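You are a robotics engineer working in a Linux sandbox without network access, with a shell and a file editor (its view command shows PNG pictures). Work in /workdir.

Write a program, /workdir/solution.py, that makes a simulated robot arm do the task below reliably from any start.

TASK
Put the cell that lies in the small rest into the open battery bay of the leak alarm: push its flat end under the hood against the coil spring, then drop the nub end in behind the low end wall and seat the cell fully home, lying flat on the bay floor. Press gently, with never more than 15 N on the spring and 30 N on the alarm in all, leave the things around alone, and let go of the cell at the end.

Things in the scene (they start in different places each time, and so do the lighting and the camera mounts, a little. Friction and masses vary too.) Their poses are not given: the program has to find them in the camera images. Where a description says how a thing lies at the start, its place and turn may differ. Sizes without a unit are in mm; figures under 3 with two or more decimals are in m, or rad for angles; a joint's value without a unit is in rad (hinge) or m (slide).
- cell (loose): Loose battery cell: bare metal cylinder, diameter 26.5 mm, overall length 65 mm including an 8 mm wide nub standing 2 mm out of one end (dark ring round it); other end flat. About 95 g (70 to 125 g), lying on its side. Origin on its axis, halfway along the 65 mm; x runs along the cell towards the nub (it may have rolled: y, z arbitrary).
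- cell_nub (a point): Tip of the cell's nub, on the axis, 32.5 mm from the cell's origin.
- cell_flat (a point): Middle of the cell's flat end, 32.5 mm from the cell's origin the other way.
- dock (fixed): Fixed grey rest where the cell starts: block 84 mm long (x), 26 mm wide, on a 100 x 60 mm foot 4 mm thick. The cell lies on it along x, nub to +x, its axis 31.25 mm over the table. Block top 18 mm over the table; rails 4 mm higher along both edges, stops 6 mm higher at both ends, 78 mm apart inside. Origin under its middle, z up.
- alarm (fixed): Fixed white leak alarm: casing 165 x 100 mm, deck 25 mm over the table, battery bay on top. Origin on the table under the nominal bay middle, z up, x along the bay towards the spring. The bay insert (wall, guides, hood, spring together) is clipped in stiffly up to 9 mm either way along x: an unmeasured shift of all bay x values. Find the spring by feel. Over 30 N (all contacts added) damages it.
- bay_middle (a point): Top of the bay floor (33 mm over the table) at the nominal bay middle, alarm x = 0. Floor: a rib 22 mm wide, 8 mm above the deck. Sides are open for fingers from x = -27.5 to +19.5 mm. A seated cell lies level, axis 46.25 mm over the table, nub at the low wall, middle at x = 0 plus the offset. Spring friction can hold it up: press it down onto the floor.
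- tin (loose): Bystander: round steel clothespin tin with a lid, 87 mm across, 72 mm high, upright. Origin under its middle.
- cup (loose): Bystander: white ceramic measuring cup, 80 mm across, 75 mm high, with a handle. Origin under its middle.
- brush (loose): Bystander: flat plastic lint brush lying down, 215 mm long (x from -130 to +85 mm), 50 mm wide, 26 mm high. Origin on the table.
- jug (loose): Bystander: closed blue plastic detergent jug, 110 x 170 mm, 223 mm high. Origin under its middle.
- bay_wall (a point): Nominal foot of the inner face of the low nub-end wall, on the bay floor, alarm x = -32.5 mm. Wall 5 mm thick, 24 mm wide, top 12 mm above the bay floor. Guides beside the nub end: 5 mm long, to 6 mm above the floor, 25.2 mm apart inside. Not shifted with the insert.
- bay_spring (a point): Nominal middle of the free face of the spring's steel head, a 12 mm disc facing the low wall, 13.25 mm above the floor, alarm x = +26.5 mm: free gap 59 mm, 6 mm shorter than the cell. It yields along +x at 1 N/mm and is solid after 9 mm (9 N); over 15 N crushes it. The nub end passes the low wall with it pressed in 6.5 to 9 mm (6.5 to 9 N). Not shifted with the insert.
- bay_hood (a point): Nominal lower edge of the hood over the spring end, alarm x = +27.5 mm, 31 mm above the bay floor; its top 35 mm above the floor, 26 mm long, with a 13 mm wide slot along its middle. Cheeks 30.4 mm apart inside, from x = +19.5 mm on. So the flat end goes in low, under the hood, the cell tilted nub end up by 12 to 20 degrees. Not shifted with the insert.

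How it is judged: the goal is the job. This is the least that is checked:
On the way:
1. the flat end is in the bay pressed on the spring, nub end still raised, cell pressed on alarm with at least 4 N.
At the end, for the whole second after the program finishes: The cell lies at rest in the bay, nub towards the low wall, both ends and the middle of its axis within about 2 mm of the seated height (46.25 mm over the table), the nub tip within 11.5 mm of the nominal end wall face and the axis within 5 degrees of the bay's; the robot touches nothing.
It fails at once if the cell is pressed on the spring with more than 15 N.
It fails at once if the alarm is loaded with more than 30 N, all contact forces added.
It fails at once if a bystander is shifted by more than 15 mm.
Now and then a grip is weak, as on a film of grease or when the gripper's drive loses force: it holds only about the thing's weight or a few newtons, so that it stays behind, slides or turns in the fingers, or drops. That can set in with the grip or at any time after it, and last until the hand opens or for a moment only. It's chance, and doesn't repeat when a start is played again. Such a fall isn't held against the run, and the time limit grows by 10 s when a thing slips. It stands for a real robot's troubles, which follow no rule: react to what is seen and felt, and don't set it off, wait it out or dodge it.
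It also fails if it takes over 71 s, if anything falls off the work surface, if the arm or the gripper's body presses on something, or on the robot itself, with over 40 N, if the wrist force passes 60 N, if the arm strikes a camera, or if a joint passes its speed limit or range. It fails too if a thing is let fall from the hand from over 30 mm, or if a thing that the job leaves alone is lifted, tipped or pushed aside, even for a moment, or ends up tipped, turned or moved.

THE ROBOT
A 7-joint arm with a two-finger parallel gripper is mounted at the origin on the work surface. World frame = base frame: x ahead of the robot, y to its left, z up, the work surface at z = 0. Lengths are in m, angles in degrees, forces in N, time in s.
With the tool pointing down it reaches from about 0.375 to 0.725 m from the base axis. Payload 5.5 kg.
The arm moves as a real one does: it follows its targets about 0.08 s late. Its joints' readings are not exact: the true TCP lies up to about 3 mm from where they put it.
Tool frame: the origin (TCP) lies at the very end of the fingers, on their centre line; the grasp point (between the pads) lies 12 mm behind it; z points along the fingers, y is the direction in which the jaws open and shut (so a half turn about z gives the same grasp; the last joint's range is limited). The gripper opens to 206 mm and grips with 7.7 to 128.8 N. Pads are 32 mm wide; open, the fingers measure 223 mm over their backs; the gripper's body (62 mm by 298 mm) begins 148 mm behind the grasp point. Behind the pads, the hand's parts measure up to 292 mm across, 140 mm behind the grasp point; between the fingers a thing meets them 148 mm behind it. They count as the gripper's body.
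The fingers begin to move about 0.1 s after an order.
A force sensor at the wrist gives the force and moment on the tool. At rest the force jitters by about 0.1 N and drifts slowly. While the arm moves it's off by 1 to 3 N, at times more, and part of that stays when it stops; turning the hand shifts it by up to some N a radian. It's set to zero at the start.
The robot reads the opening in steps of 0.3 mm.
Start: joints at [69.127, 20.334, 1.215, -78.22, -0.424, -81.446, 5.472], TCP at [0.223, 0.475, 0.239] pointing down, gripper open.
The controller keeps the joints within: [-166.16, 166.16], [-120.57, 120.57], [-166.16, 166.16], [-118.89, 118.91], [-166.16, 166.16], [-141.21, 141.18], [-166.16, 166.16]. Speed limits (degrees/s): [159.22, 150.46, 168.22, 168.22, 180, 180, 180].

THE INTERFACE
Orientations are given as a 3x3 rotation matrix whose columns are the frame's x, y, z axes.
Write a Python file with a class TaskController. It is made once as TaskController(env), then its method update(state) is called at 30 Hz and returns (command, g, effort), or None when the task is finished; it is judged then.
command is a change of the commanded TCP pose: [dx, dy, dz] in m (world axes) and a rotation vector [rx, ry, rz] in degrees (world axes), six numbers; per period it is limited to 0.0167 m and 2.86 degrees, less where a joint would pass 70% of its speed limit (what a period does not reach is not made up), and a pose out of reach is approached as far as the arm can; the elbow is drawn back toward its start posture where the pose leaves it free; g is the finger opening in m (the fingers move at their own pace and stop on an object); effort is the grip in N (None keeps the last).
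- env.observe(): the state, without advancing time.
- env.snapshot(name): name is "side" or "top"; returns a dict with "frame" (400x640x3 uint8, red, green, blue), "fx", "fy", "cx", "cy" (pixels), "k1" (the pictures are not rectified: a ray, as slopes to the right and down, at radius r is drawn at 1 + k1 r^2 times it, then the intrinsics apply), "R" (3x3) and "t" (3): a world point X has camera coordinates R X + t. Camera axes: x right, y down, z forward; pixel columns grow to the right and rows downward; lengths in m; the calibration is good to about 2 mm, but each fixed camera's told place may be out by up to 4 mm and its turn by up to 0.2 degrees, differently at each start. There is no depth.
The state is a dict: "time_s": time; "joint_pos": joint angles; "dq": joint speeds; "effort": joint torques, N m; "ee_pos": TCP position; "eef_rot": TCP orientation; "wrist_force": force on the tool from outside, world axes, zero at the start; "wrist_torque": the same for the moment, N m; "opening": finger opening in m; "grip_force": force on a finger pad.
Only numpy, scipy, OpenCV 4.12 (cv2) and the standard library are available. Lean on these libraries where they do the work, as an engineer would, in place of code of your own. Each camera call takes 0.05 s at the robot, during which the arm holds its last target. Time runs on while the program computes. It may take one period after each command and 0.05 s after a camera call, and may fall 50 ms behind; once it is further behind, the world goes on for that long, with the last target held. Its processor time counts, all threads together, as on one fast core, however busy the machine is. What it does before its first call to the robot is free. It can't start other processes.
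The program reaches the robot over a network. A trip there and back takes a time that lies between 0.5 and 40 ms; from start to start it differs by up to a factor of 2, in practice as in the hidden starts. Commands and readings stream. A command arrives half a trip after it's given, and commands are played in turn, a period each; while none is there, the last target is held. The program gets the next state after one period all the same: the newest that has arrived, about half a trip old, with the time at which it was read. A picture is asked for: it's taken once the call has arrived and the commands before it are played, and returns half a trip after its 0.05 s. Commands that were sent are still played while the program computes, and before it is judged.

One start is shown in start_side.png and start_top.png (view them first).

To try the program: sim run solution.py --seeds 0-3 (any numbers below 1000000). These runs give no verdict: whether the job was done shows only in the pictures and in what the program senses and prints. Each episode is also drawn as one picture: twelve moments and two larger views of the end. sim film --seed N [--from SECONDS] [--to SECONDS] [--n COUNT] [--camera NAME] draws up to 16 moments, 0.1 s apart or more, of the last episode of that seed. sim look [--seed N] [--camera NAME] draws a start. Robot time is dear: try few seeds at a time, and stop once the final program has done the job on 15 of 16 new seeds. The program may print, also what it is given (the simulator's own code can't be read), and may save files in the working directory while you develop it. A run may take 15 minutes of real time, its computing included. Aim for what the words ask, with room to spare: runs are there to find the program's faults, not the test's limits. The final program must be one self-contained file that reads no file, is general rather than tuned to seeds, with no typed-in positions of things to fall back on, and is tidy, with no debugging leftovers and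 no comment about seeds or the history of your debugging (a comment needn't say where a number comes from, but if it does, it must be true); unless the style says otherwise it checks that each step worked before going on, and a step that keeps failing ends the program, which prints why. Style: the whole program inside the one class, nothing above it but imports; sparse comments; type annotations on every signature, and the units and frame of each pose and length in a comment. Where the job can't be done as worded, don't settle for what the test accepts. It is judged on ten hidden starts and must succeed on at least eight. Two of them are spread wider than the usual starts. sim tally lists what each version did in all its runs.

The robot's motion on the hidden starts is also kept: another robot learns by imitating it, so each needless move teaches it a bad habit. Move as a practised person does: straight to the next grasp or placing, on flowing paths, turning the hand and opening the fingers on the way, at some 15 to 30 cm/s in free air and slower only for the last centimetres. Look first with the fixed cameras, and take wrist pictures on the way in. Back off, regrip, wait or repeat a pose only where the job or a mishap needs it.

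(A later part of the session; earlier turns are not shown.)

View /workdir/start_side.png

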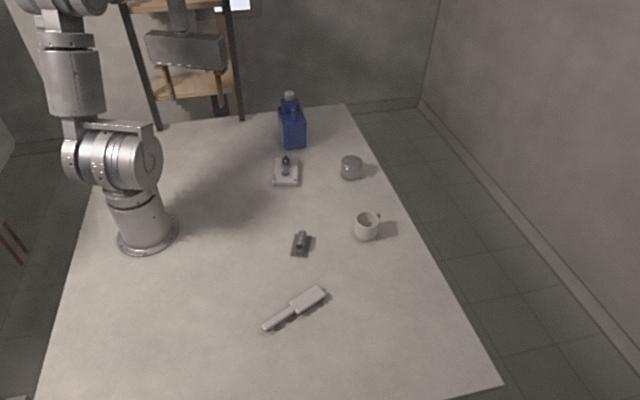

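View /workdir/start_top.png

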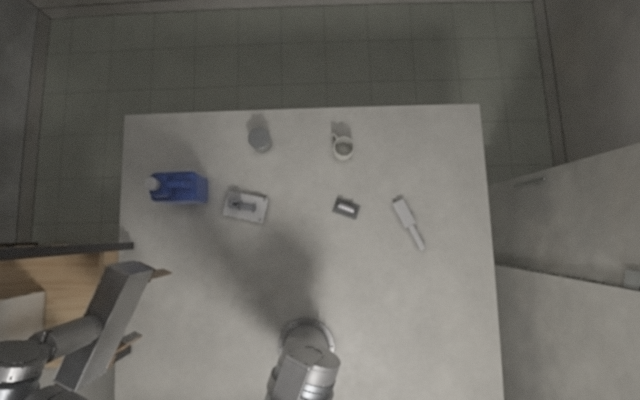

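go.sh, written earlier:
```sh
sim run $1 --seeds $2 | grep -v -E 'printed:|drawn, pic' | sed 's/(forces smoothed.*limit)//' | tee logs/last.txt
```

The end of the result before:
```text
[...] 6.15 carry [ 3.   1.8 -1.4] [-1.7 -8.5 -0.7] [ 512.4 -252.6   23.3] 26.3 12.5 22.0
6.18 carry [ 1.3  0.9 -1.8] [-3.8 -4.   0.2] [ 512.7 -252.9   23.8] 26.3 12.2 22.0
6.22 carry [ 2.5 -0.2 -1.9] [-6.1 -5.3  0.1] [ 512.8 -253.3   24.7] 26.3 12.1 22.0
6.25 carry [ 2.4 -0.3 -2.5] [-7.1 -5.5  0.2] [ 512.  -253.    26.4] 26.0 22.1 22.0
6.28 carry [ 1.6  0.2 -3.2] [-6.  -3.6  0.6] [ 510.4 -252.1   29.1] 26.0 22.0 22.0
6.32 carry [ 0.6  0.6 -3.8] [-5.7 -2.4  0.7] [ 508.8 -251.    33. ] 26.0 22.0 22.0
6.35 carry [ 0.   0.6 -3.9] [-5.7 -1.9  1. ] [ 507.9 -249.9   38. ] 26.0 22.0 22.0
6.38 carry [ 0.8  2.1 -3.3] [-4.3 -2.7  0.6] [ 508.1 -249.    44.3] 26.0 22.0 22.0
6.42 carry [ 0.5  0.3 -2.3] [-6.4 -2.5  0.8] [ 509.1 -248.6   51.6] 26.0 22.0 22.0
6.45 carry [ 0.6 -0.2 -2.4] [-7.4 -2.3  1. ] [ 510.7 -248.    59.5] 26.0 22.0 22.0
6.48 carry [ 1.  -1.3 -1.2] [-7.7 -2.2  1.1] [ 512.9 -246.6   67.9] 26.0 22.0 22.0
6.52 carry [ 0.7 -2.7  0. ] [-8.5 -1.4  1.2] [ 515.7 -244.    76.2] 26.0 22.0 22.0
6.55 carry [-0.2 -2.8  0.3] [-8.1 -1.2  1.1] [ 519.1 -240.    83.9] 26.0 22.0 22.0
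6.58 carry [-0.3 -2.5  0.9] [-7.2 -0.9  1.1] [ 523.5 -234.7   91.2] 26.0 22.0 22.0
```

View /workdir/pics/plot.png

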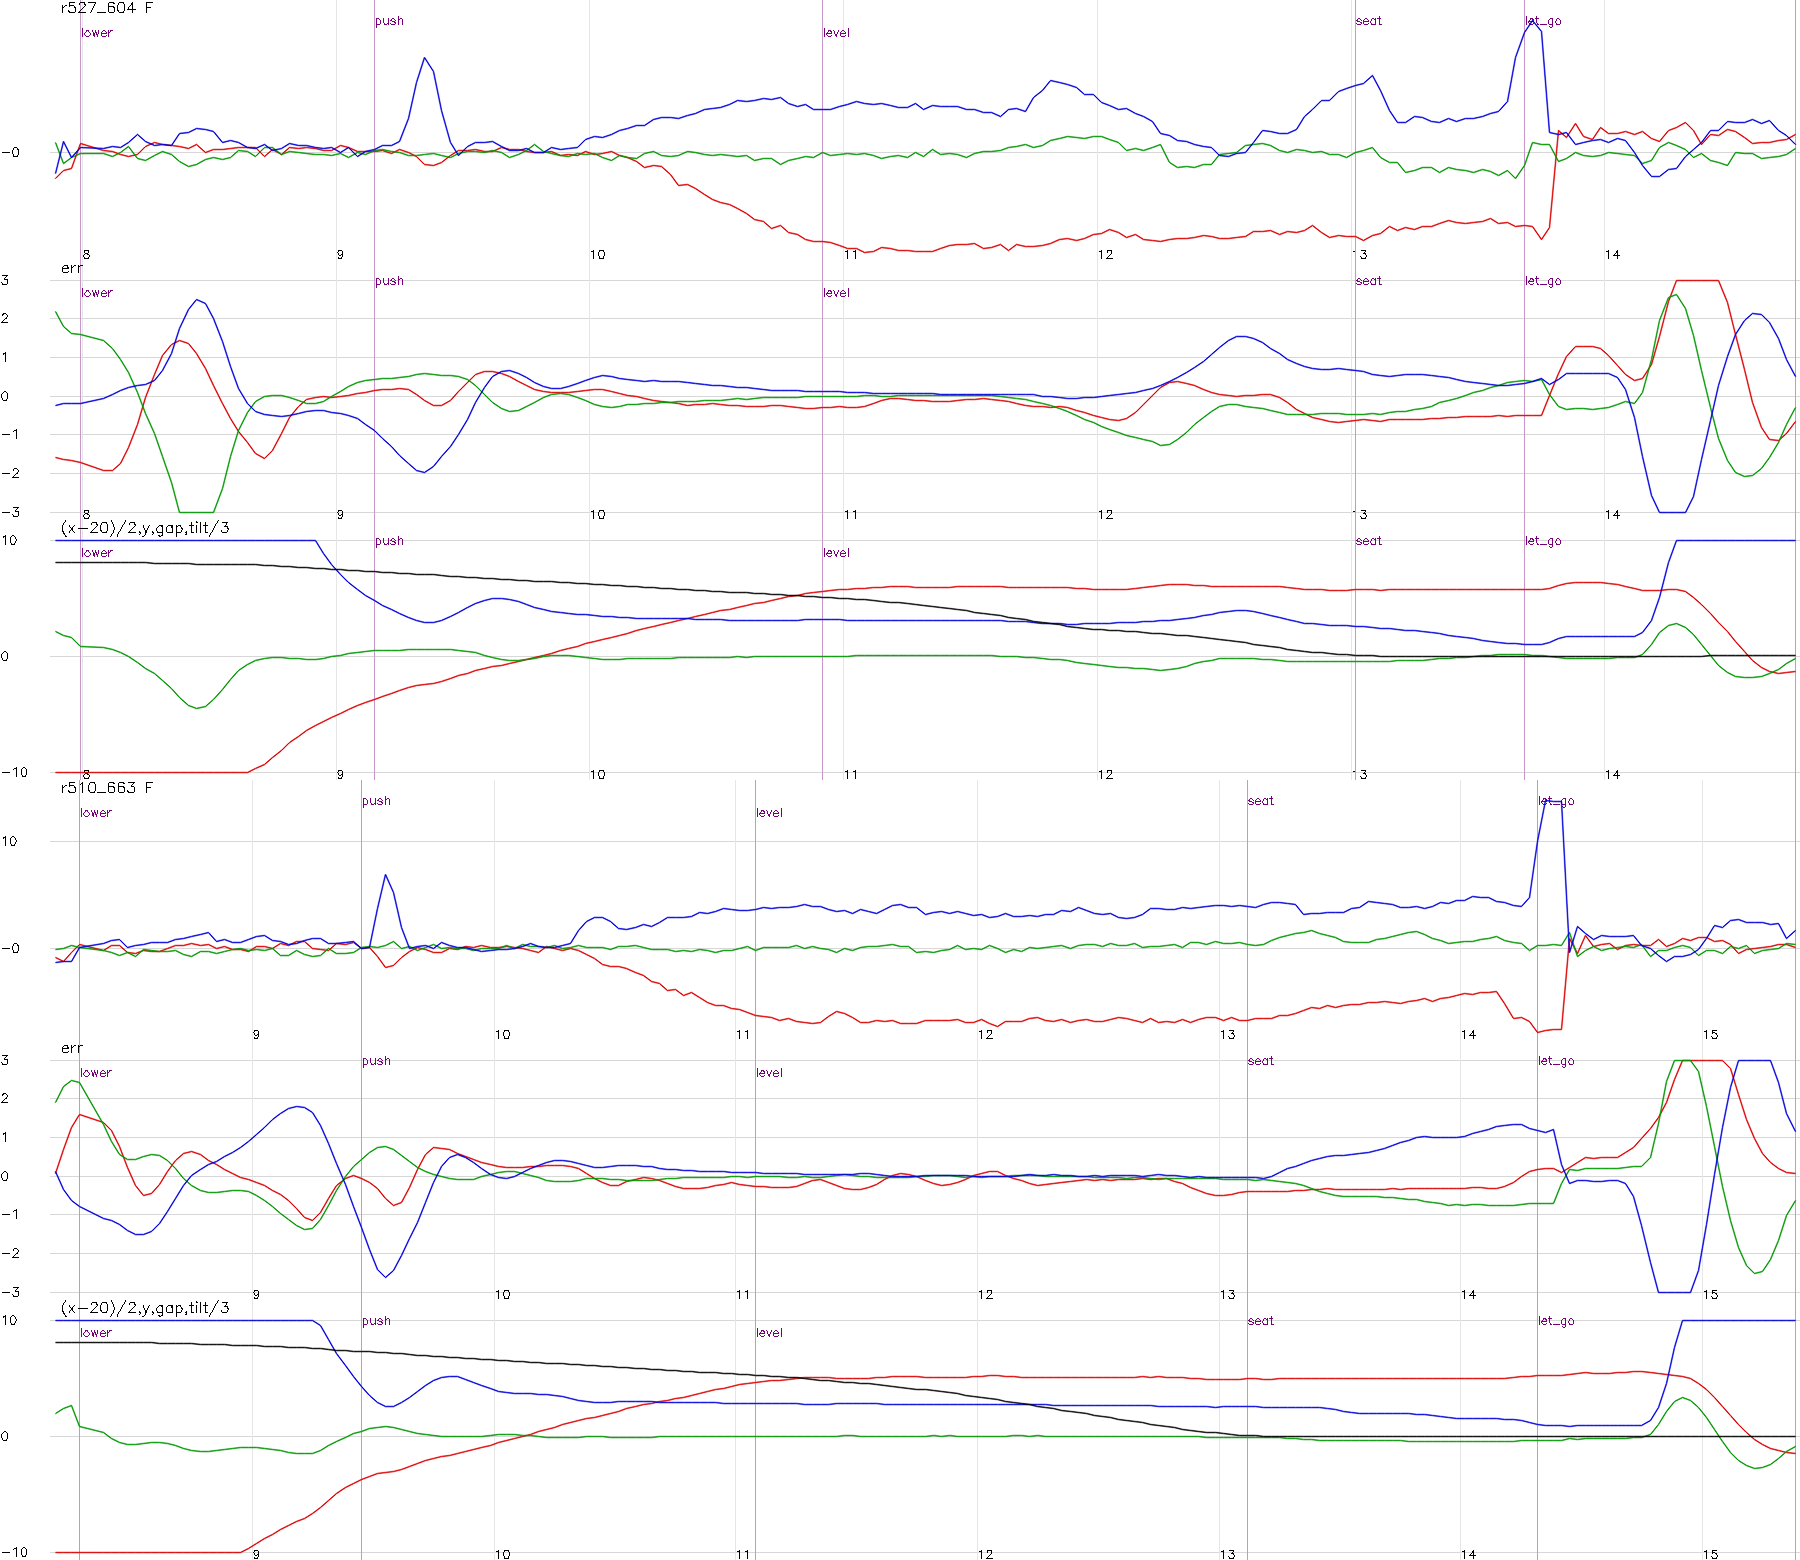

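```bash
cd /workdir && cat > dev/marg.py <<'E'
import pickle,glob,os,numpy as np
np.set_printoptions(precision=1,suppress=True,linewidth=200)
for f in sorted(glob.glob('logs/r*.pkl'),key=os.path.getmtime)[-30:]:
    d=pickle.load(open(f,'rb'));L=d['log'];tags=[l['tag'] for l in L]
    if 'level' not in tags or 'let_go' not in tags: continue
    B=d['bay_rot']; F=np.array([(l['wrist_force']-l['zero'])@B for l in L]); P=np.array([l['place'] for l in L]); E=np.array([l['e'] for l in L])
    F2=(F+np.roll(F,1,0))/2
    i=tags.index('level'); j=i
    while tags[j]=='level': j+=1
    sp=np.median(P[i-8:i,0]+F2[i-8:i,0]); dr=0; m=[]
    for k in range(i,j):
        lack=P[k,0]-sp+F2[k,0]; dr+=.04*(lack-dr)
        if E[k]==22: m.append((lack,lack-max(dr,0),P[k,0]-sp))
    m=np.array(m)
    s=[k for k in range(len(L)) if tags[k]=='seat']; g=tags.index('let_go')
    print(f[5:-4],'regrip' in tags,'lack',m[:,0].max().round(1),'quick',m[:,1].max().round(1),'pressed',m[:,2].min().round(1),m[:,2].max().round(1),'lvl',j-i,'seat',len(s),'minpush',(-F2[s,0]).min().round(1),'Fz0',F2[s[0],2].round(1),'fy',np.abs(F2[s,1]).max().round(1),'gap',P[s[-1],2].round(1),'peak',np.linalg.norm(F[g:g+6],axis=1).max().round(1),'after',F[g+7:g+11].mean(0), 'dip',min(l['grip_force'] for l in L if l['tag']=='carry').round(1))
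E
python3 dev/marg.py
```

```text
Traceback (most recent call last):
  File "/workdir/dev/marg.py", line 16, in <module>
    print(f[5:-4],'regrip' in tags,'lack',m[:,0].max().round(1),'quick',m[:,1].max().round(1),'pressed',m[:,2].min().round(1),m[:,2].max().round(1),'lvl',j-i,'seat',len(s),'minpush',(-F2[s,0]).min().round(1),'Fz0',F2[s[0],2].round(1),'fy',np.abs(F2[s,1]).max().round(1),'gap',P[s[-1],2].round(1),'peak',np.linalg.norm(F[g:g+6],axis=1).max().round(1),'after',F[g+7:g+11].mean(0), 'dip',min(l['grip_force'] for l in L if l['tag']=='carry').round(1))
                                          ~^^^^^
IndexError: too many indices for array: array is 1-dimensional, but 2 were indexed
```

```bash
cd /workdir && sed -i 's/    m=np.array(m)/    m=np.array(m or [[0,0,0.]])/' dev/marg.py && python3 dev/marg.py
```

```text
Traceback (most recent call last):
  File "/workdir/dev/marg.py", line 16, in <module>
    print(f[5:-4],'regrip' in tags,'lack',m[:,0].max().round(1),'quick',m[:,1].max().round(1),'pressed',m[:,2].min().round(1),m[:,2].max().round(1),'lvl',j-i,'seat',len(s),'minpush',(-F2[s,0]).min().round(1),'Fz0',F2[s[0],2].round(1),'fy',np.abs(F2[s,1]).max().round(1),'gap',P[s[-1],2].round(1),'peak',np.linalg.norm(F[g:g+6],axis=1).max().round(1),'after',F[g+7:g+11].mean(0), 'dip',min(l['grip_force'] for l in L if l['tag']=='carry').round(1))
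                                                                                                                                                                                                                                                                                                                                                                                                 ^^^^^^^^^^^^^^^^^^^^^^^^^^^^^^^^^^^^^^^^^^^^^^^^^^^^^^^^^^
AttributeError: 'float' object has no attribute 'round'
```

```bash
cd /workdir && sed -i "s/min(l\['grip_force'\] for l in L if l\['tag'\]=='carry').round(1)/round(min(l['grip_force'] for l in L if l['tag']=='carry'),1)/" dev/marg.py && python3 dev/marg.py
```

```text
r472_588 False lack 0.0 quick 0.0 pressed 0.0 0.0 lvl 54 seat 40 minpush 7.4 Fz0 1.7 fy 0.9 gap 0.2 peak 13.0 after [-0.9  0.1  1.7] dip 34.9
r465_465 False lack 0.0 quick 0.0 pressed 0.0 0.0 lvl 52 seat 32 minpush 7.1 Fz0 1.0 fy 1.4 gap -0.0 peak 17.4 after [-0.1  0.1  0.6] dip 35.0
r565_408 False lack 0.0 quick 0.0 pressed 0.0 0.0 lvl 48 seat 34 minpush 7.7 Fz0 2.5 fy 1.3 gap -0.5 peak 17.2 after [-0.5  0.1  3. ] dip 35.0
r451_557 False lack 0.0 quick 0.0 pressed 0.0 0.0 lvl 52 seat 35 minpush 6.6 Fz0 1.6 fy 1.4 gap -0.3 peak 15.2 after [0.9 0.  1. ] dip 35.0
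r592_588 False lack 0.0 quick 0.0 pressed 0.0 0.0 lvl 58 seat 36 minpush 7.8 Fz0 0.5 fy 1.5 gap -1.0 peak 14.7 after [-1.1  0.5  0.4] dip 35.0
r562_424 True lack 0.0 quick 0.0 pressed 0.0 0.0 lvl 73 seat 64 minpush 3.7 Fz0 -1.3 fy 2.0 gap -2.0 peak 16.3 after [ 0.   0.2 -0. ] dip 13.7
r531_625 False lack 0.0 quick 0.0 pressed 0.0 0.0 lvl 52 seat 34 minpush 6.6 Fz0 1.4 fy 1.2 gap 0.2 peak 13.0 after [0.5 0.1 1.2] dip 34.9
r656_659 True lack 0.0 quick 0.0 pressed 0.0 0.0 lvl 47 seat 42 minpush 6.5 Fz0 2.0 fy 0.9 gap 0.3 peak 12.3 after [-0.5 -0.3  1.6] dip 34.7
r571_600 False lack 0.0 quick 0.0 pressed 0.0 0.0 lvl 51 seat 36 minpush 7.0 Fz0 -0.4 fy 1.2 gap -0.4 peak 12.8 after [ 0.1 -0.1  1.4] dip 0.0
r554_638 False lack 0.0 quick 0.0 pressed 0.0 0.0 lvl 49 seat 41 minpush 6.1 Fz0 1.4 fy 1.5 gap 0.1 peak 15.2 after [ 1.2 -0.   1.1] dip 0.0
r558_582 True lack 0.0 quick 0.0 pressed 0.0 0.0 lvl 46 seat 35 minpush 7.5 Fz0 0.3 fy 1.4 gap 0.1 peak 12.1 after [-0.6 -0.  -0.3] dip 0.0
r565_455 False lack 0.0 quick 0.0 pressed 0.0 0.0 lvl 56 seat 46 minpush 6.8 Fz0 1.0 fy 1.3 gap -0.9 peak 12.2 after [-0.2  0.1  0.8] dip 35.0
r481_608 False lack 0.0 quick 0.0 pressed 0.0 0.0 lvl 54 seat 34 minpush 6.8 Fz0 2.4 fy 3.4 gap -0.0 peak 15.5 after [0.1 0.1 2.3] dip 35.0
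r517_593 False lack 0.0 quick 0.0 pressed 0.0 0.0 lvl 51 seat 34 minpush 6.2 Fz0 1.5 fy 1.4 gap -0.2 peak 16.4 after [0.8 0.1 1.5] dip 34.9
r660_561 False lack 0.0 quick 0.0 pressed 0.0 0.0 lvl 56 seat 46 minpush 5.7 Fz0 1.0 fy 2.3 gap -1.1 peak 13.5 after [1.  0.  1.1] dip 34.7
r505_566 False lack 1.0 quick 0.8 pressed 6.5 7.2 lvl 50 seat 38 minpush 6.3 Fz0 1.0 fy 1.8 gap -0.3 peak 12.0 after [0.7 0.3 0.2] dip 21.9
r498_635 False lack 0.8 quick 0.6 pressed 6.3 7.0 lvl 53 seat 33 minpush 6.3 Fz0 0.3 fy 0.7 gap 0.2 peak 9.3 after [ 0.5 -0.1  0.4] dip 22.0
r420_603 False lack 0.5 quick 0.4 pressed 6.4 7.3 lvl 54 seat 30 minpush 6.3 Fz0 -1.1 fy 2.0 gap 0.1 peak 12.0 after [0.3 0.1 1. ] dip 22.0
r623_541 False lack 0.5 quick 0.4 pressed 6.4 7.4 lvl 57 seat 32 minpush 7.5 Fz0 0.2 fy 1.6 gap -0.3 peak 11.4 after [-1.6 -0.2  0.1] dip 6.6
r459_449 False lack 1.0 quick 0.7 pressed 5.1 7.2 lvl 57 seat 32 minpush 6.3 Fz0 1.6 fy 1.9 gap -0.3 peak 14.2 after [-0.2 -0.6  1.8] dip 22.0
r484_689 True lack 1.9 quick 1.4 pressed 6.5 7.3 lvl 36 seat 4 minpush 4.7 Fz0 8.5 fy 1.9 gap 2.4 peak 10.8 after [ 0.3 -0.  -0. ] dip 21.8
r592_646 True lack 0.5 quick 0.5 pressed 4.8 9.0 lvl 82 seat 29 minpush 7.2 Fz0 1.1 fy 1.4 gap 0.6 peak 13.5 after [-1.2 -0.1  1. ] dip 21.8
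r507_456 False lack 0.3 quick 0.3 pressed 6.5 7.3 lvl 53 seat 35 minpush 6.6 Fz0 1.4 fy 1.2 gap 0.2 peak 16.8 after [-0.  -0.   1.4] dip 0.0
r473_405 True lack 1.2 quick 0.6 pressed 6.4 7.4 lvl 52 seat 21 minpush 6.1 Fz0 -0.6 fy 1.6 gap 1.1 peak 11.6 after [ 0.9  0.1 -1.1] dip 0.0
r446_435 False lack 0.5 quick 0.3 pressed 6.3 7.3 lvl 54 seat 51 minpush 7.1 Fz0 0.7 fy 1.2 gap -2.0 peak 14.5 after [-0.6 -0.   0.8] dip 22.0
r565_461 True lack 0.9 quick 0.7 pressed 6.5 7.3 lvl 24 seat 34 minpush 6.3 Fz0 1.4 fy 1.7 gap -0.1 peak 14.6 after [-0.4  0.   1.3] dip 22.0
r445_587 True lack 0.9 quick 0.9 pressed 6.5 7.2 lvl 29 seat 4 minpush 4.7 Fz0 5.6 fy 1.4 gap 1.9 peak 14.1 after [ 0.2  0.2 -0.2] dip 22.0
r512_639 False lack 0.7 quick 0.5 pressed 6.4 7.3 lvl 55 seat 38 minpush 6.4 Fz0 1.7 fy 1.7 gap 0.1 peak 17.3 after [0.8 0.3 1. ] dip 22.0
r527_604 False lack 1.8 quick 0.9 pressed 6.5 7.7 lvl 63 seat 20 minpush 4.8 Fz0 4.6 fy 1.6 gap 1.1 peak 10.7 after [ 1.3 -0.2  0.8] dip 17.1
r510_663 False lack 1.0 quick 0.8 pressed 6.4 7.5 lvl 61 seat 36 minpush 4.1 Fz0 3.9 fy 1.6 gap 1.2 peak 16.0 after [0.2 0.  1.1] dip 12.1
```

```bash
cd /workdir && cat > /tmp/e.py <<'E'
s=open('solution.py').read()
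def rep(a,b):
    global s
    assert s.count(a)==1,a
    s=s.replace(a,b)
rep("""            place[1] += np.clip(0.08 * self.beyond(force[1], 1.0), -0.3, 0.3)
""","""            if place[0] < self.spring + self.PRESS + 3:  # the eased grip lets the spring push the cell back
                place[0] += np.clip(0.06 * (7 + force[0]), 0, 0.12)
            place[1] += np.clip(0.08 * self.beyond(force[1], 1.0), -0.3, 0.3)
""")
rep("""            for step in (self.push, self.level, self.seat):
                if outcome == "done":
                    outcome = yield from step()
""","""            for step in (self.push, self.level, self.seat):
                if outcome == "done":
                    stage, outcome = step.__name__, (yield from step())
""")
rep("""        outcome, regrips = (yield from self.lower()), 0
""","""        stage, outcome, regrips = "lower", (yield from self.lower()), 0
""")
rep("""f"In the bay: {outcome}.\"""","""f"In the bay, step {stage}: {outcome}.\"""")
open('solution.py','w').write(s)
E
python3 /tmp/e.py; bash dev/go.sh dev/t_sag.py 201,206; python3 dev/show.py level r527_604 r510_663
```

View /workdir/pics/plot.png

```text
seed 201: ran (19.19 s, 0.71 s of it while the program computed)
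  peaks : {'wrist_N': 18.47, 'joint_speed': 0.3}
    sight [3.72 4.42] moved [-0.02 -0.32  0.68]
    WEAK 6.725
    sight [5.   2.57] moved [ 0.07 -0.14  0.05]
    11.51 push done [37.19  0.21  3.   13.19] F [-6.26 -0.91  0.7 ] spring 30.9
    14.07 seat slipped [38.03 -0.34  4.68 -0.02] F [-5.36  1.27  7.6 ] spring 30.9
    In the bay, step f: slipped.
    15.91 regrip True [31.   -0.    2.95  0.09] F [-0.21  0.21 -1.37] spring 30.9
    16.34 push done [31.7   0.04  2.96  0.09] F [-6.36 -0.57 -1.  ] spring 25.3
    Seated: spring at 6.9 N, floor felt +2.8 mm from the expected height.
    16.71 seat done [32.4  -0.2   2.82  0.1 ] F [-6.86  1.67  8.89] spring 25.3
    log r527_604 lean 13 q4 -89.0 maxF (np.float64(19.3), 'level') q7 105.0 dips [6.89] 58
seed 206: ran (15.87 s, 0.59 s of it while the program computed)
  peaks : {'wrist_N': 11.29, 'joint_speed': 0.44}
    sight [ 0.9  -1.42] moved [-0.32  0.23  0.76]
    WEAK 6.425
    sight [ 1.72 -4.69] moved [ 0.4  -0.24 -0.18]
    11.07 push done [29.57 -0.01  2.35 15.68] F [-6.01  0.25  1.06] spring 23.2
    Seated: spring at 6.8 N, floor felt +0.8 mm from the expected height.
    13.38 seat done [30.13 -0.28  0.8  -0.04] F [-6.34  0.75  8.65] spring 23.2
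    log r510_663 lean 13 q4 -83.0 maxF (np.float64(12.5), 'let_go') q7 118.0 dips [6.59] 2
2 run
```

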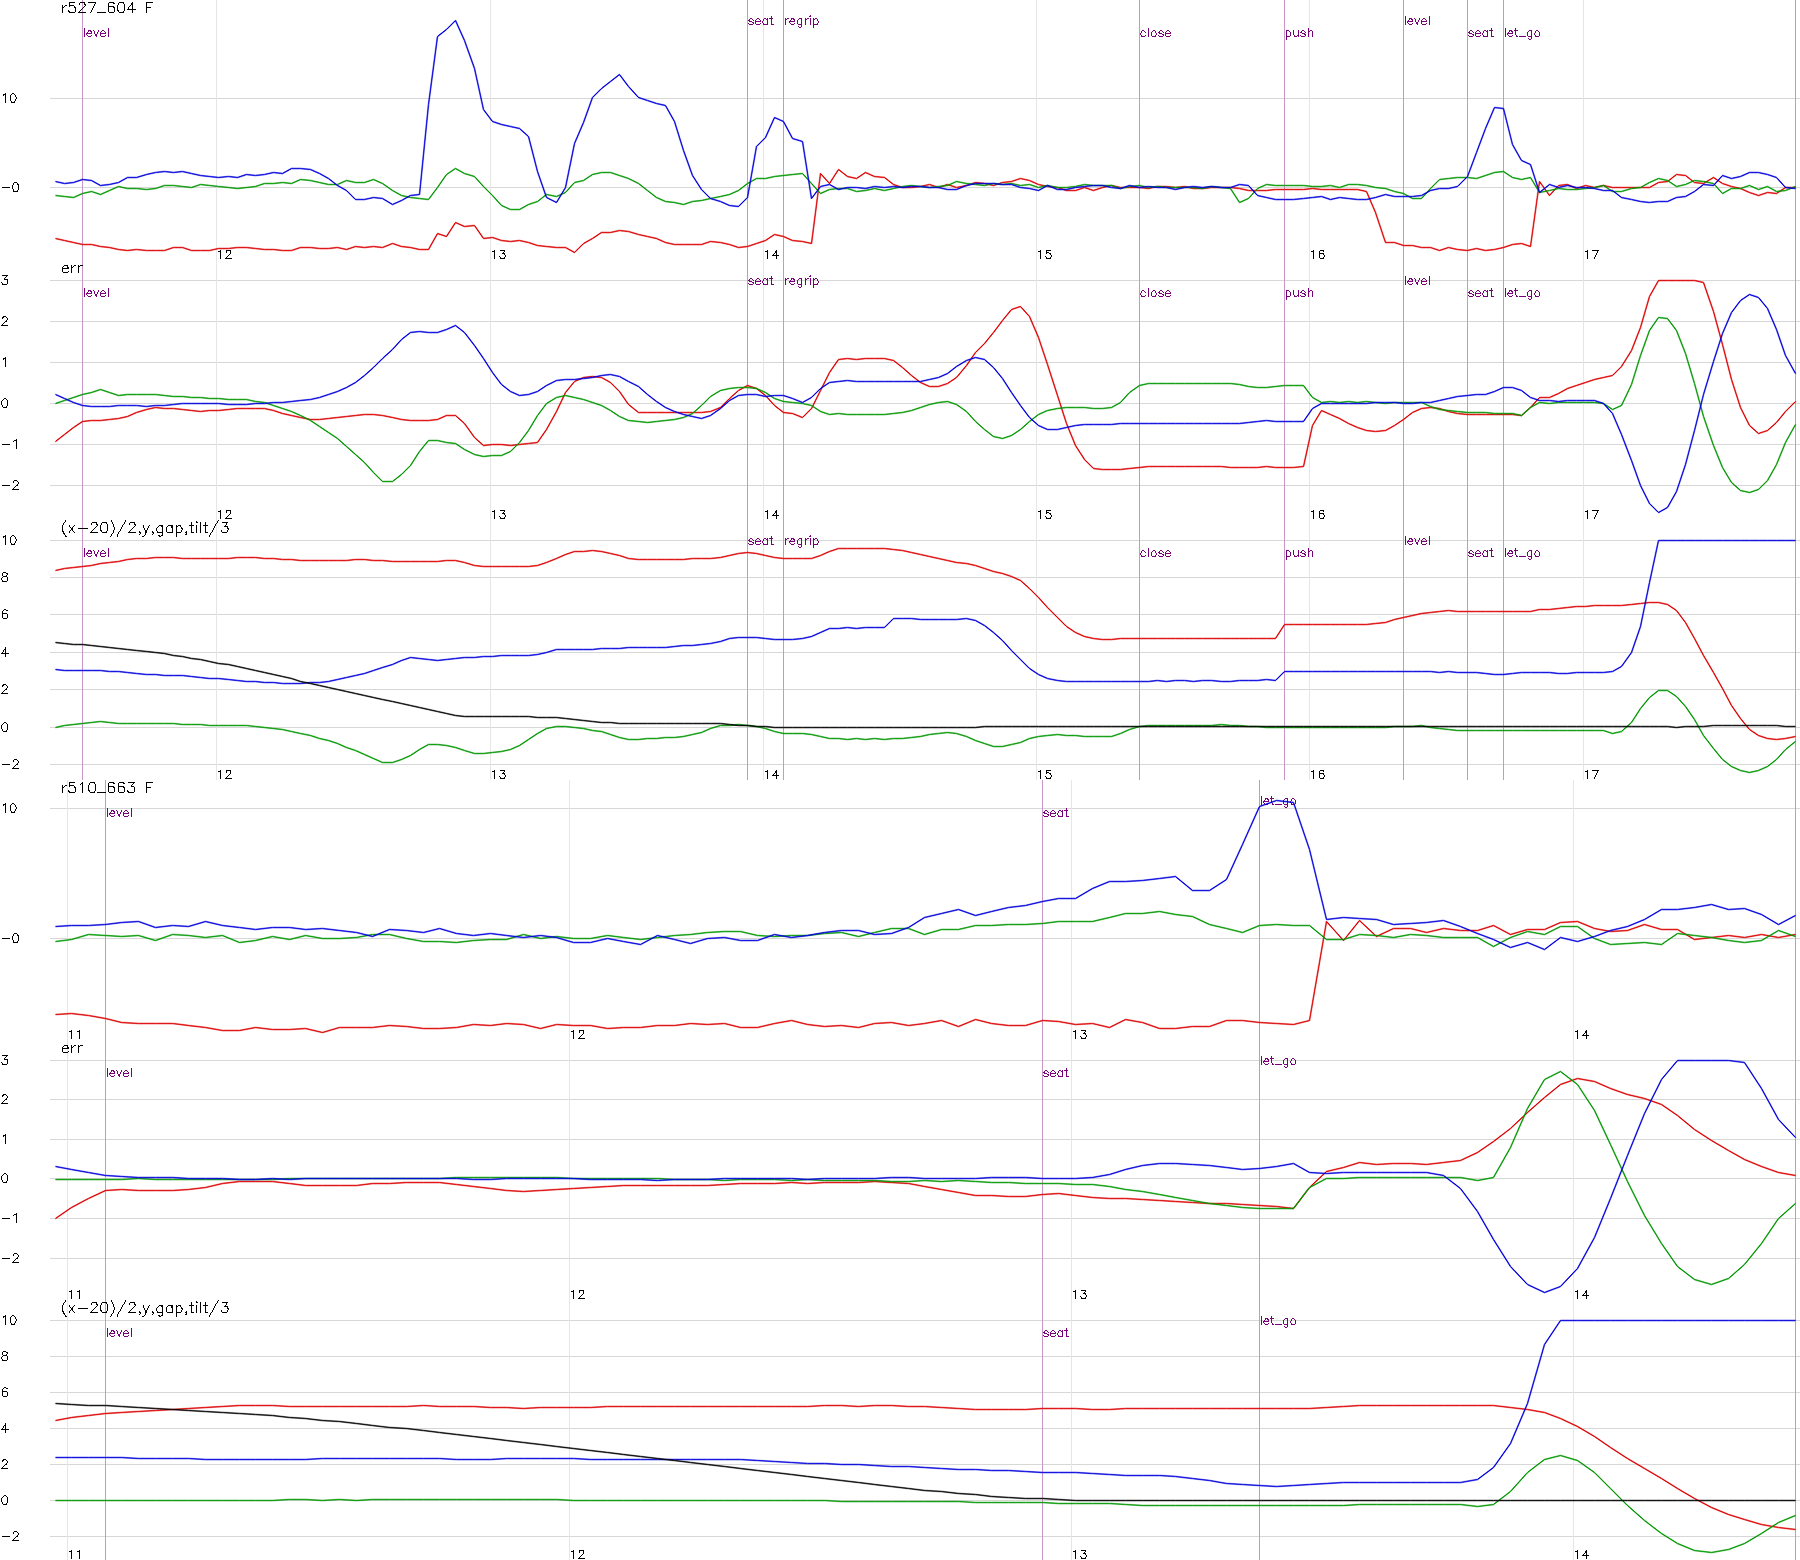

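```bash
cd /workdir && awk 'length>120' solution.py; (sim run solution.py --seeds 300-307; sim run solution.py --seeds 308-315) | grep -v -E 'printed:|drawn' | sed 's/(forces smoothed.*limit)//' | tee logs/final_b.txt; sim tally | tail -9
```

```text
seed 300: ran (15.91 s, 0.82 s of it while the program computed)
  peaks : {'wrist_N': 10.17, 'joint_speed': 0.33}
    Seated: spring at 7.1 N, floor felt -0.5 mm from the expected height.
seed 301: ran (15.28 s, 0.82 s of it while the program computed)
  peaks : {'wrist_N': 13.11, 'joint_speed': 0.32}
    Seated: spring at 6.6 N, floor felt -0.5 mm from the expected height.
seed 302: ran (16.53 s, 0.87 s of it while the program computed)
  peaks : {'wrist_N': 12.35, 'joint_speed': 0.21}
    Seated: spring at 8.1 N, floor felt -0.2 mm from the expected height.
seed 303: ran (16.47 s, 0.72 s of it while the program computed)
  peaks : {'wrist_N': 10.92, 'joint_speed': 0.24}
    Seated: spring at 7.9 N, floor felt -0.1 mm from the expected height.
seed 304: ran (16.31 s, 0.65 s of it while the program computed)
  peaks : {'wrist_N': 14.06, 'joint_speed': 0.32}
    Seated: spring at 7.2 N, floor felt -0.3 mm from the expected height.
seed 305: ran (16.77 s, 0.79 s of it while the program computed)
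  peaks : {'wrist_N': 22.42, 'joint_speed': 0.38}
    Seated: spring at 7.5 N, floor felt -2.4 mm from the expected height.
seed 306: ran (15.04 s, 0.73 s of it while the program computed)
  peaks : {'wrist_N': 10.68, 'joint_speed': 0.26}
    Seated: spring at 7.1 N, floor felt +0.0 mm from the expected height.
seed 307: ran (20.18 s, 0.65 s of it while the program computed)
  peaks : {'wrist_N': 14.28, 'joint_speed': 0.31}
    In the bay, step seat: slipped.
    Seated: spring at 7.3 N, floor felt +1.5 mm from the expected height.
8 run
seed 308: ran (15.71 s, 0.67 s of it while the program computed)
  peaks : {'wrist_N': 12.71, 'joint_speed': 0.34}
    Seated: spring at 7.2 N, floor felt -0.7 mm from the expected height.
seed 309: ran (16.35 s, 0.72 s of it while the program computed)
  peaks : {'wrist_N': 13.85, 'joint_speed': 0.35}
    Seated: spring at 7.4 N, floor felt -0.8 mm from the expected height.
seed 310: ran (27.4 s, 0.64 s of it while the program computed)
  peaks : {'wrist_N': 13.79, 'joint_speed': 0.33}
    In the bay, step seat: slipped.
    In the bay, step push: slipped.
    In the bay, step push: slipped.
    Seated: spring at 6.9 N, floor felt -0.2 mm from the expected height.
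seed 311: ran (16.55 s, 0.68 s of it while the program computed)
  peaks : {'wrist_N': 14.98, 'joint_speed': 0.25}
    Seated: spring at 7.2 N, floor felt +0.2 mm from the expected height.
seed 312: ran (16.34 s, 0.62 s of it while the program computed)
  peaks : {'wrist_N': 11.34, 'joint_speed': 0.6}
    Seated: spring at 8.6 N, floor felt -0.7 mm from the expected height.
seed 313: ran (17.33 s, 0.78 s of it while the program computed)
  peaks : {'wrist_N': 12.85, 'joint_speed': 0.41}
    Seated: spring at 7.5 N, floor felt -1.1 mm from the expected height.
seed 314: ran (16.09 s, 0.75 s of it while the program computed)
  peaks : {'wrist_N': 13.04, 'joint_speed': 0.34}
    Seated: spring at 7.8 N, floor felt -0.2 mm from the expected height.
seed 315: ran (16.15 s, 0.61 s of it while the program computed)
  peaks : {'wrist_N': 13.17, 'joint_speed': 0.39}
    Seated: spring at 8.2 N, floor felt +0.1 mm from the expected height.
8 run
version 13, dev/t_firm.py: 1 runs, on seeds 25; peak wrist force 10 N, highest fall 0 mm, largest shift of a thing to be left alone 0 mm
version 14, dev/t_rev.py: 1 runs, on seeds 13; peak wrist force 20 N, highest fall 0 mm, largest shift of a thing to be left alone 0 mm
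version 15, solution.py: 16 runs, on seeds 100-115; peak wrist force 32 N, highest fall 0 mm, largest shift of a thing to be left alone 0 mm
version 16, dev/wrap.py: 6 runs, on seeds 110,114,201,204,206; peak wrist force 40 N, highest fall 0 mm, largest shift of a thing to be left alone 0 mm
version 17, dev/t_seat.py: 1 runs, on seeds 110; peak wrist force 15 N, highest fall 0 mm, largest shift of a thing to be left alone 0 mm
version 18, dev/t_lev10.py: 2 runs, on seeds 110; peak wrist force 14 N, highest fall 1 mm, largest shift of a thing to be left alone 0 mm
version 19, dev/t_lev8.py: 1 runs, on seeds 103; peak wrist force 14 N, highest fall 0 mm, largest shift of a thing to be left alone 0 mm
version 20, solution.py: 8 runs, on seeds 200-207; peak wrist force 16 N, highest fall 0 mm, largest shift of a thing to be left alone 0 mm
version 21, solution.py as it stands: 16 runs, on seeds 300-315; peak wrist force 22 N, highest fall 0 mm, largest shift of a thing to be left alone 0 mm
```

```bash
cd /workdir && python3 - <<'E'
import glob,cv2,numpy as np
r=[]
for s in range(300,316):
    im=cv2.imread(glob.glob(f'pics/film_*_{s}.png')[-1])
    c=im[675+130:675+370,600+170:600+430]
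    c=cv2.resize(c,None,fx=1.85,fy=1.85,interpolation=cv2.INTER_CUBIC); cv2.putText(c,str(s),(5,22),0,.8,(0,255,255),2); r.append(c)
cv2.imwrite('pics/final2.png',np.vstack([np.hstack(r[i:i+4]) for i in range(0,16,4)]))
E
grep -n -i -E "seed|debug|pickle|open\(" solution.py; python3 - <<'E'
import ast
t=ast.parse(open('/workdir/solution.py').read())
print([type(n).__name__ for n in t.body])
print([f.name for f in ast.walk(t) if isinstance(f,ast.FunctionDef) and (f.returns is None or any(a.annotation is None and a.arg!='self' for a in f.args.args))])
E
```

View /workdir/pics/final2.png

```text
['ImportFrom', 'ImportFrom', 'ImportFrom', 'ImportFrom', 'ImportFrom', 'Import', 'Import', 'ImportFrom', 'ImportFrom', 'ImportFrom', 'ClassDef']
[]
```

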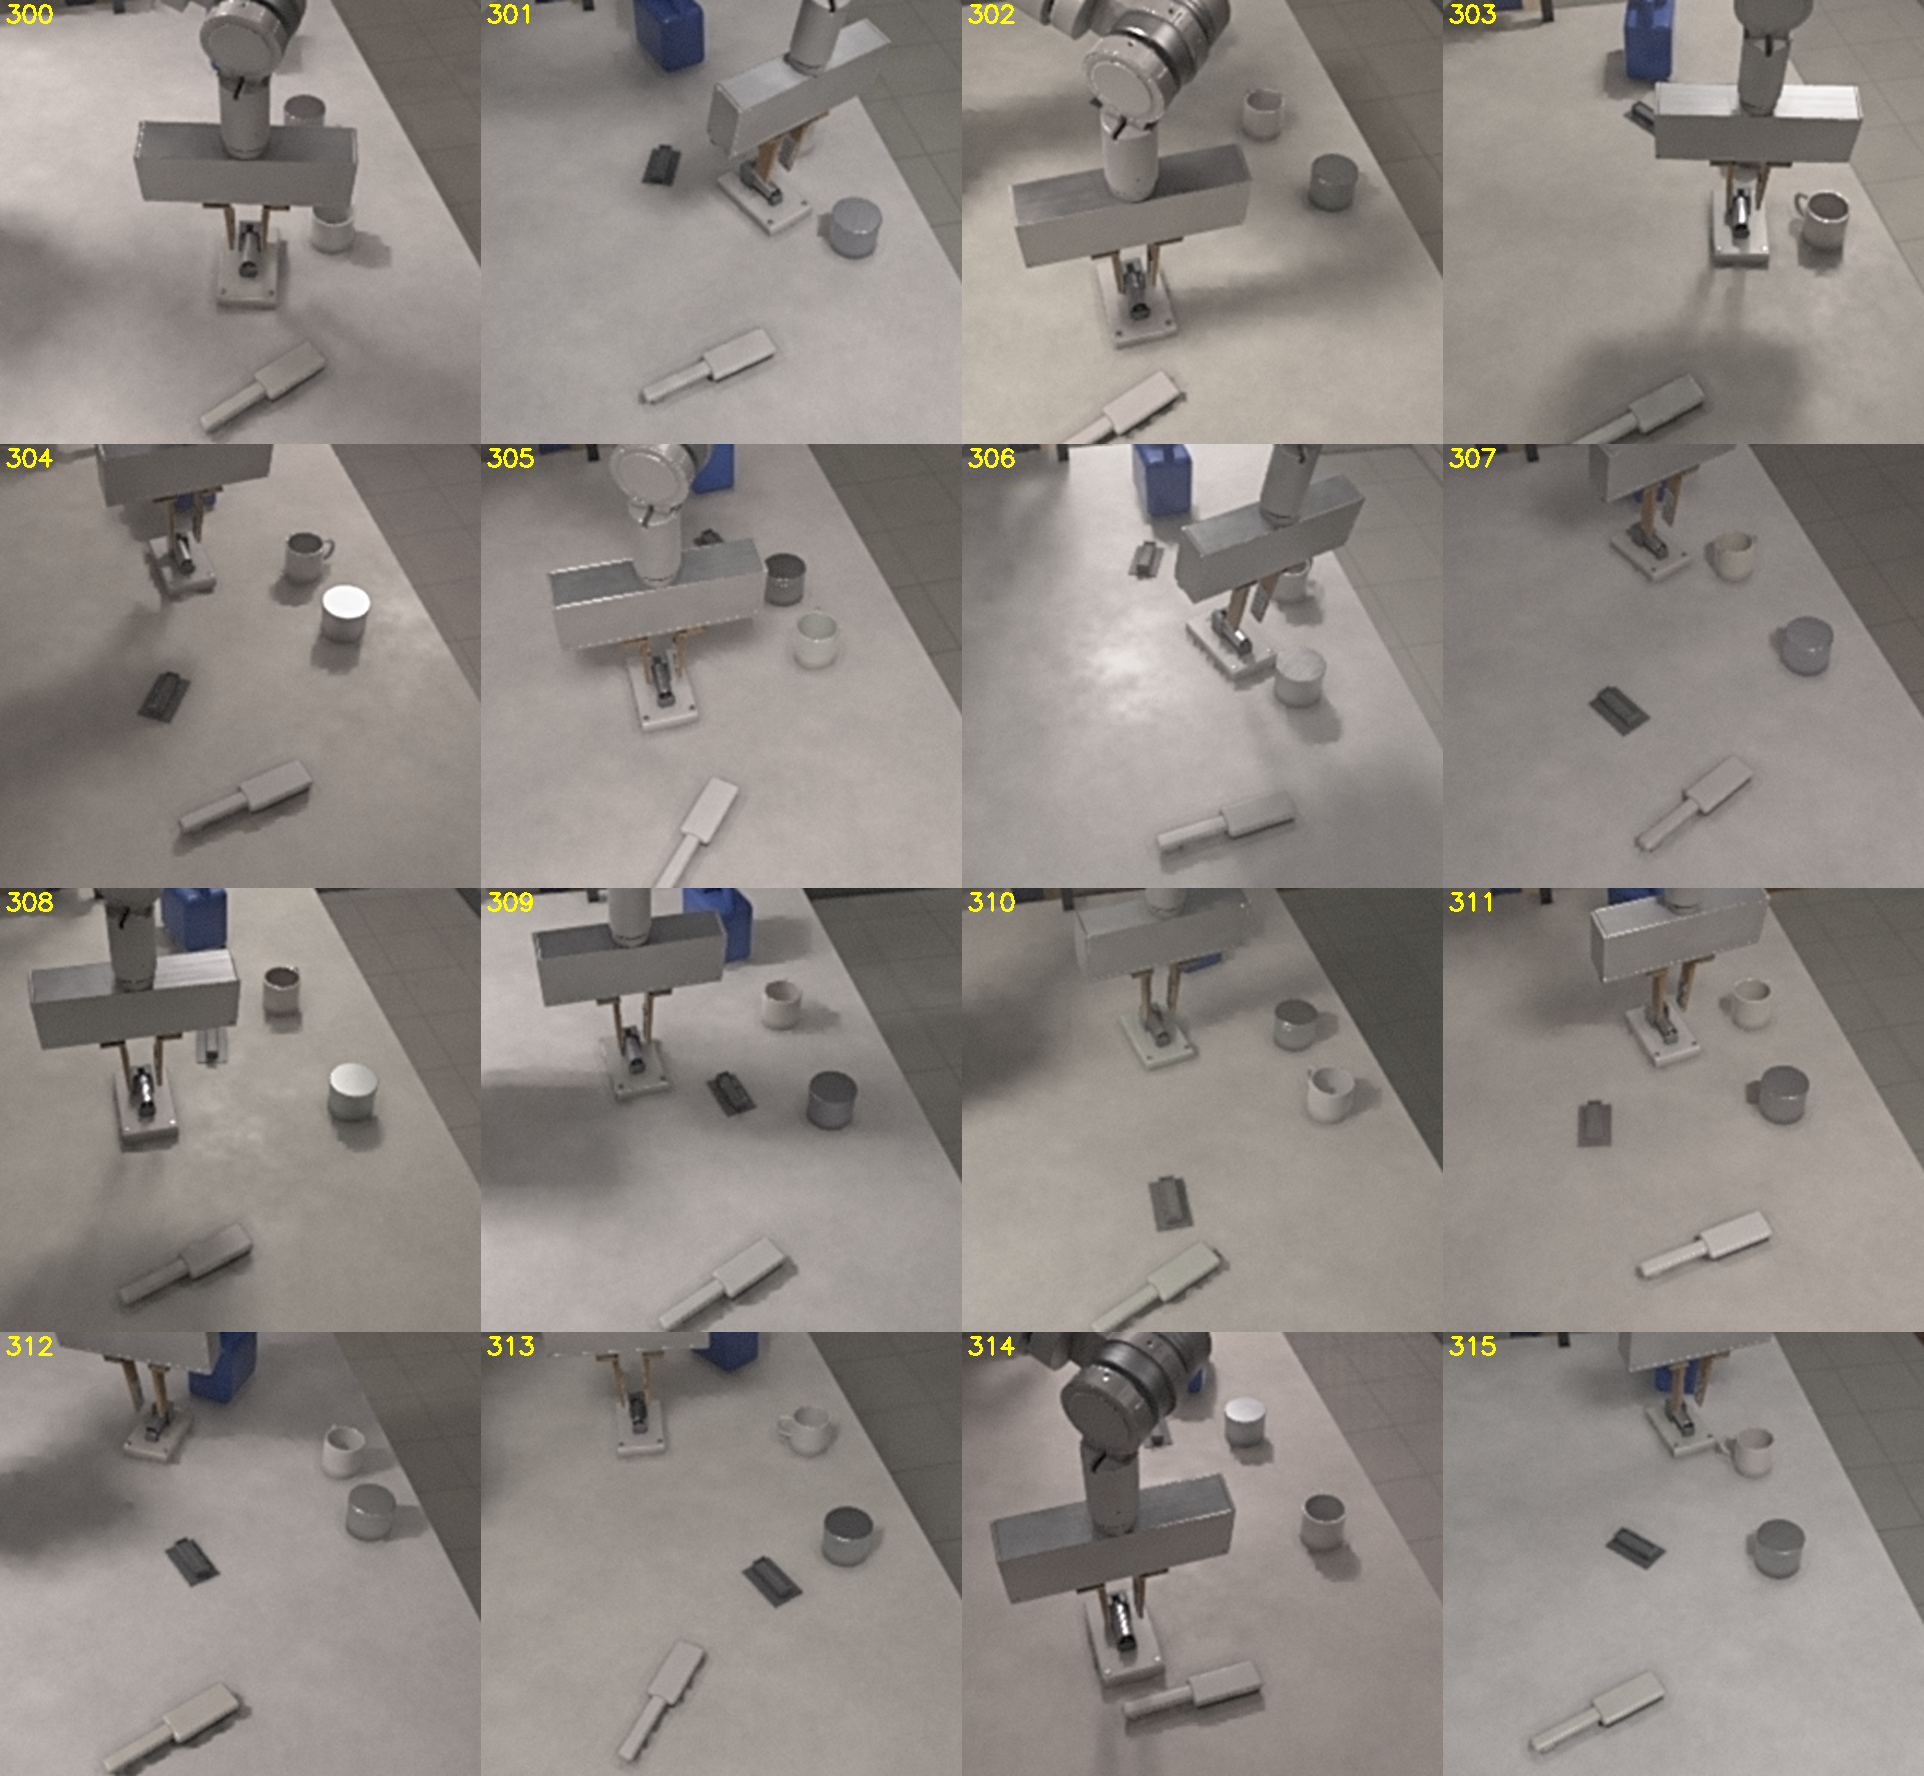

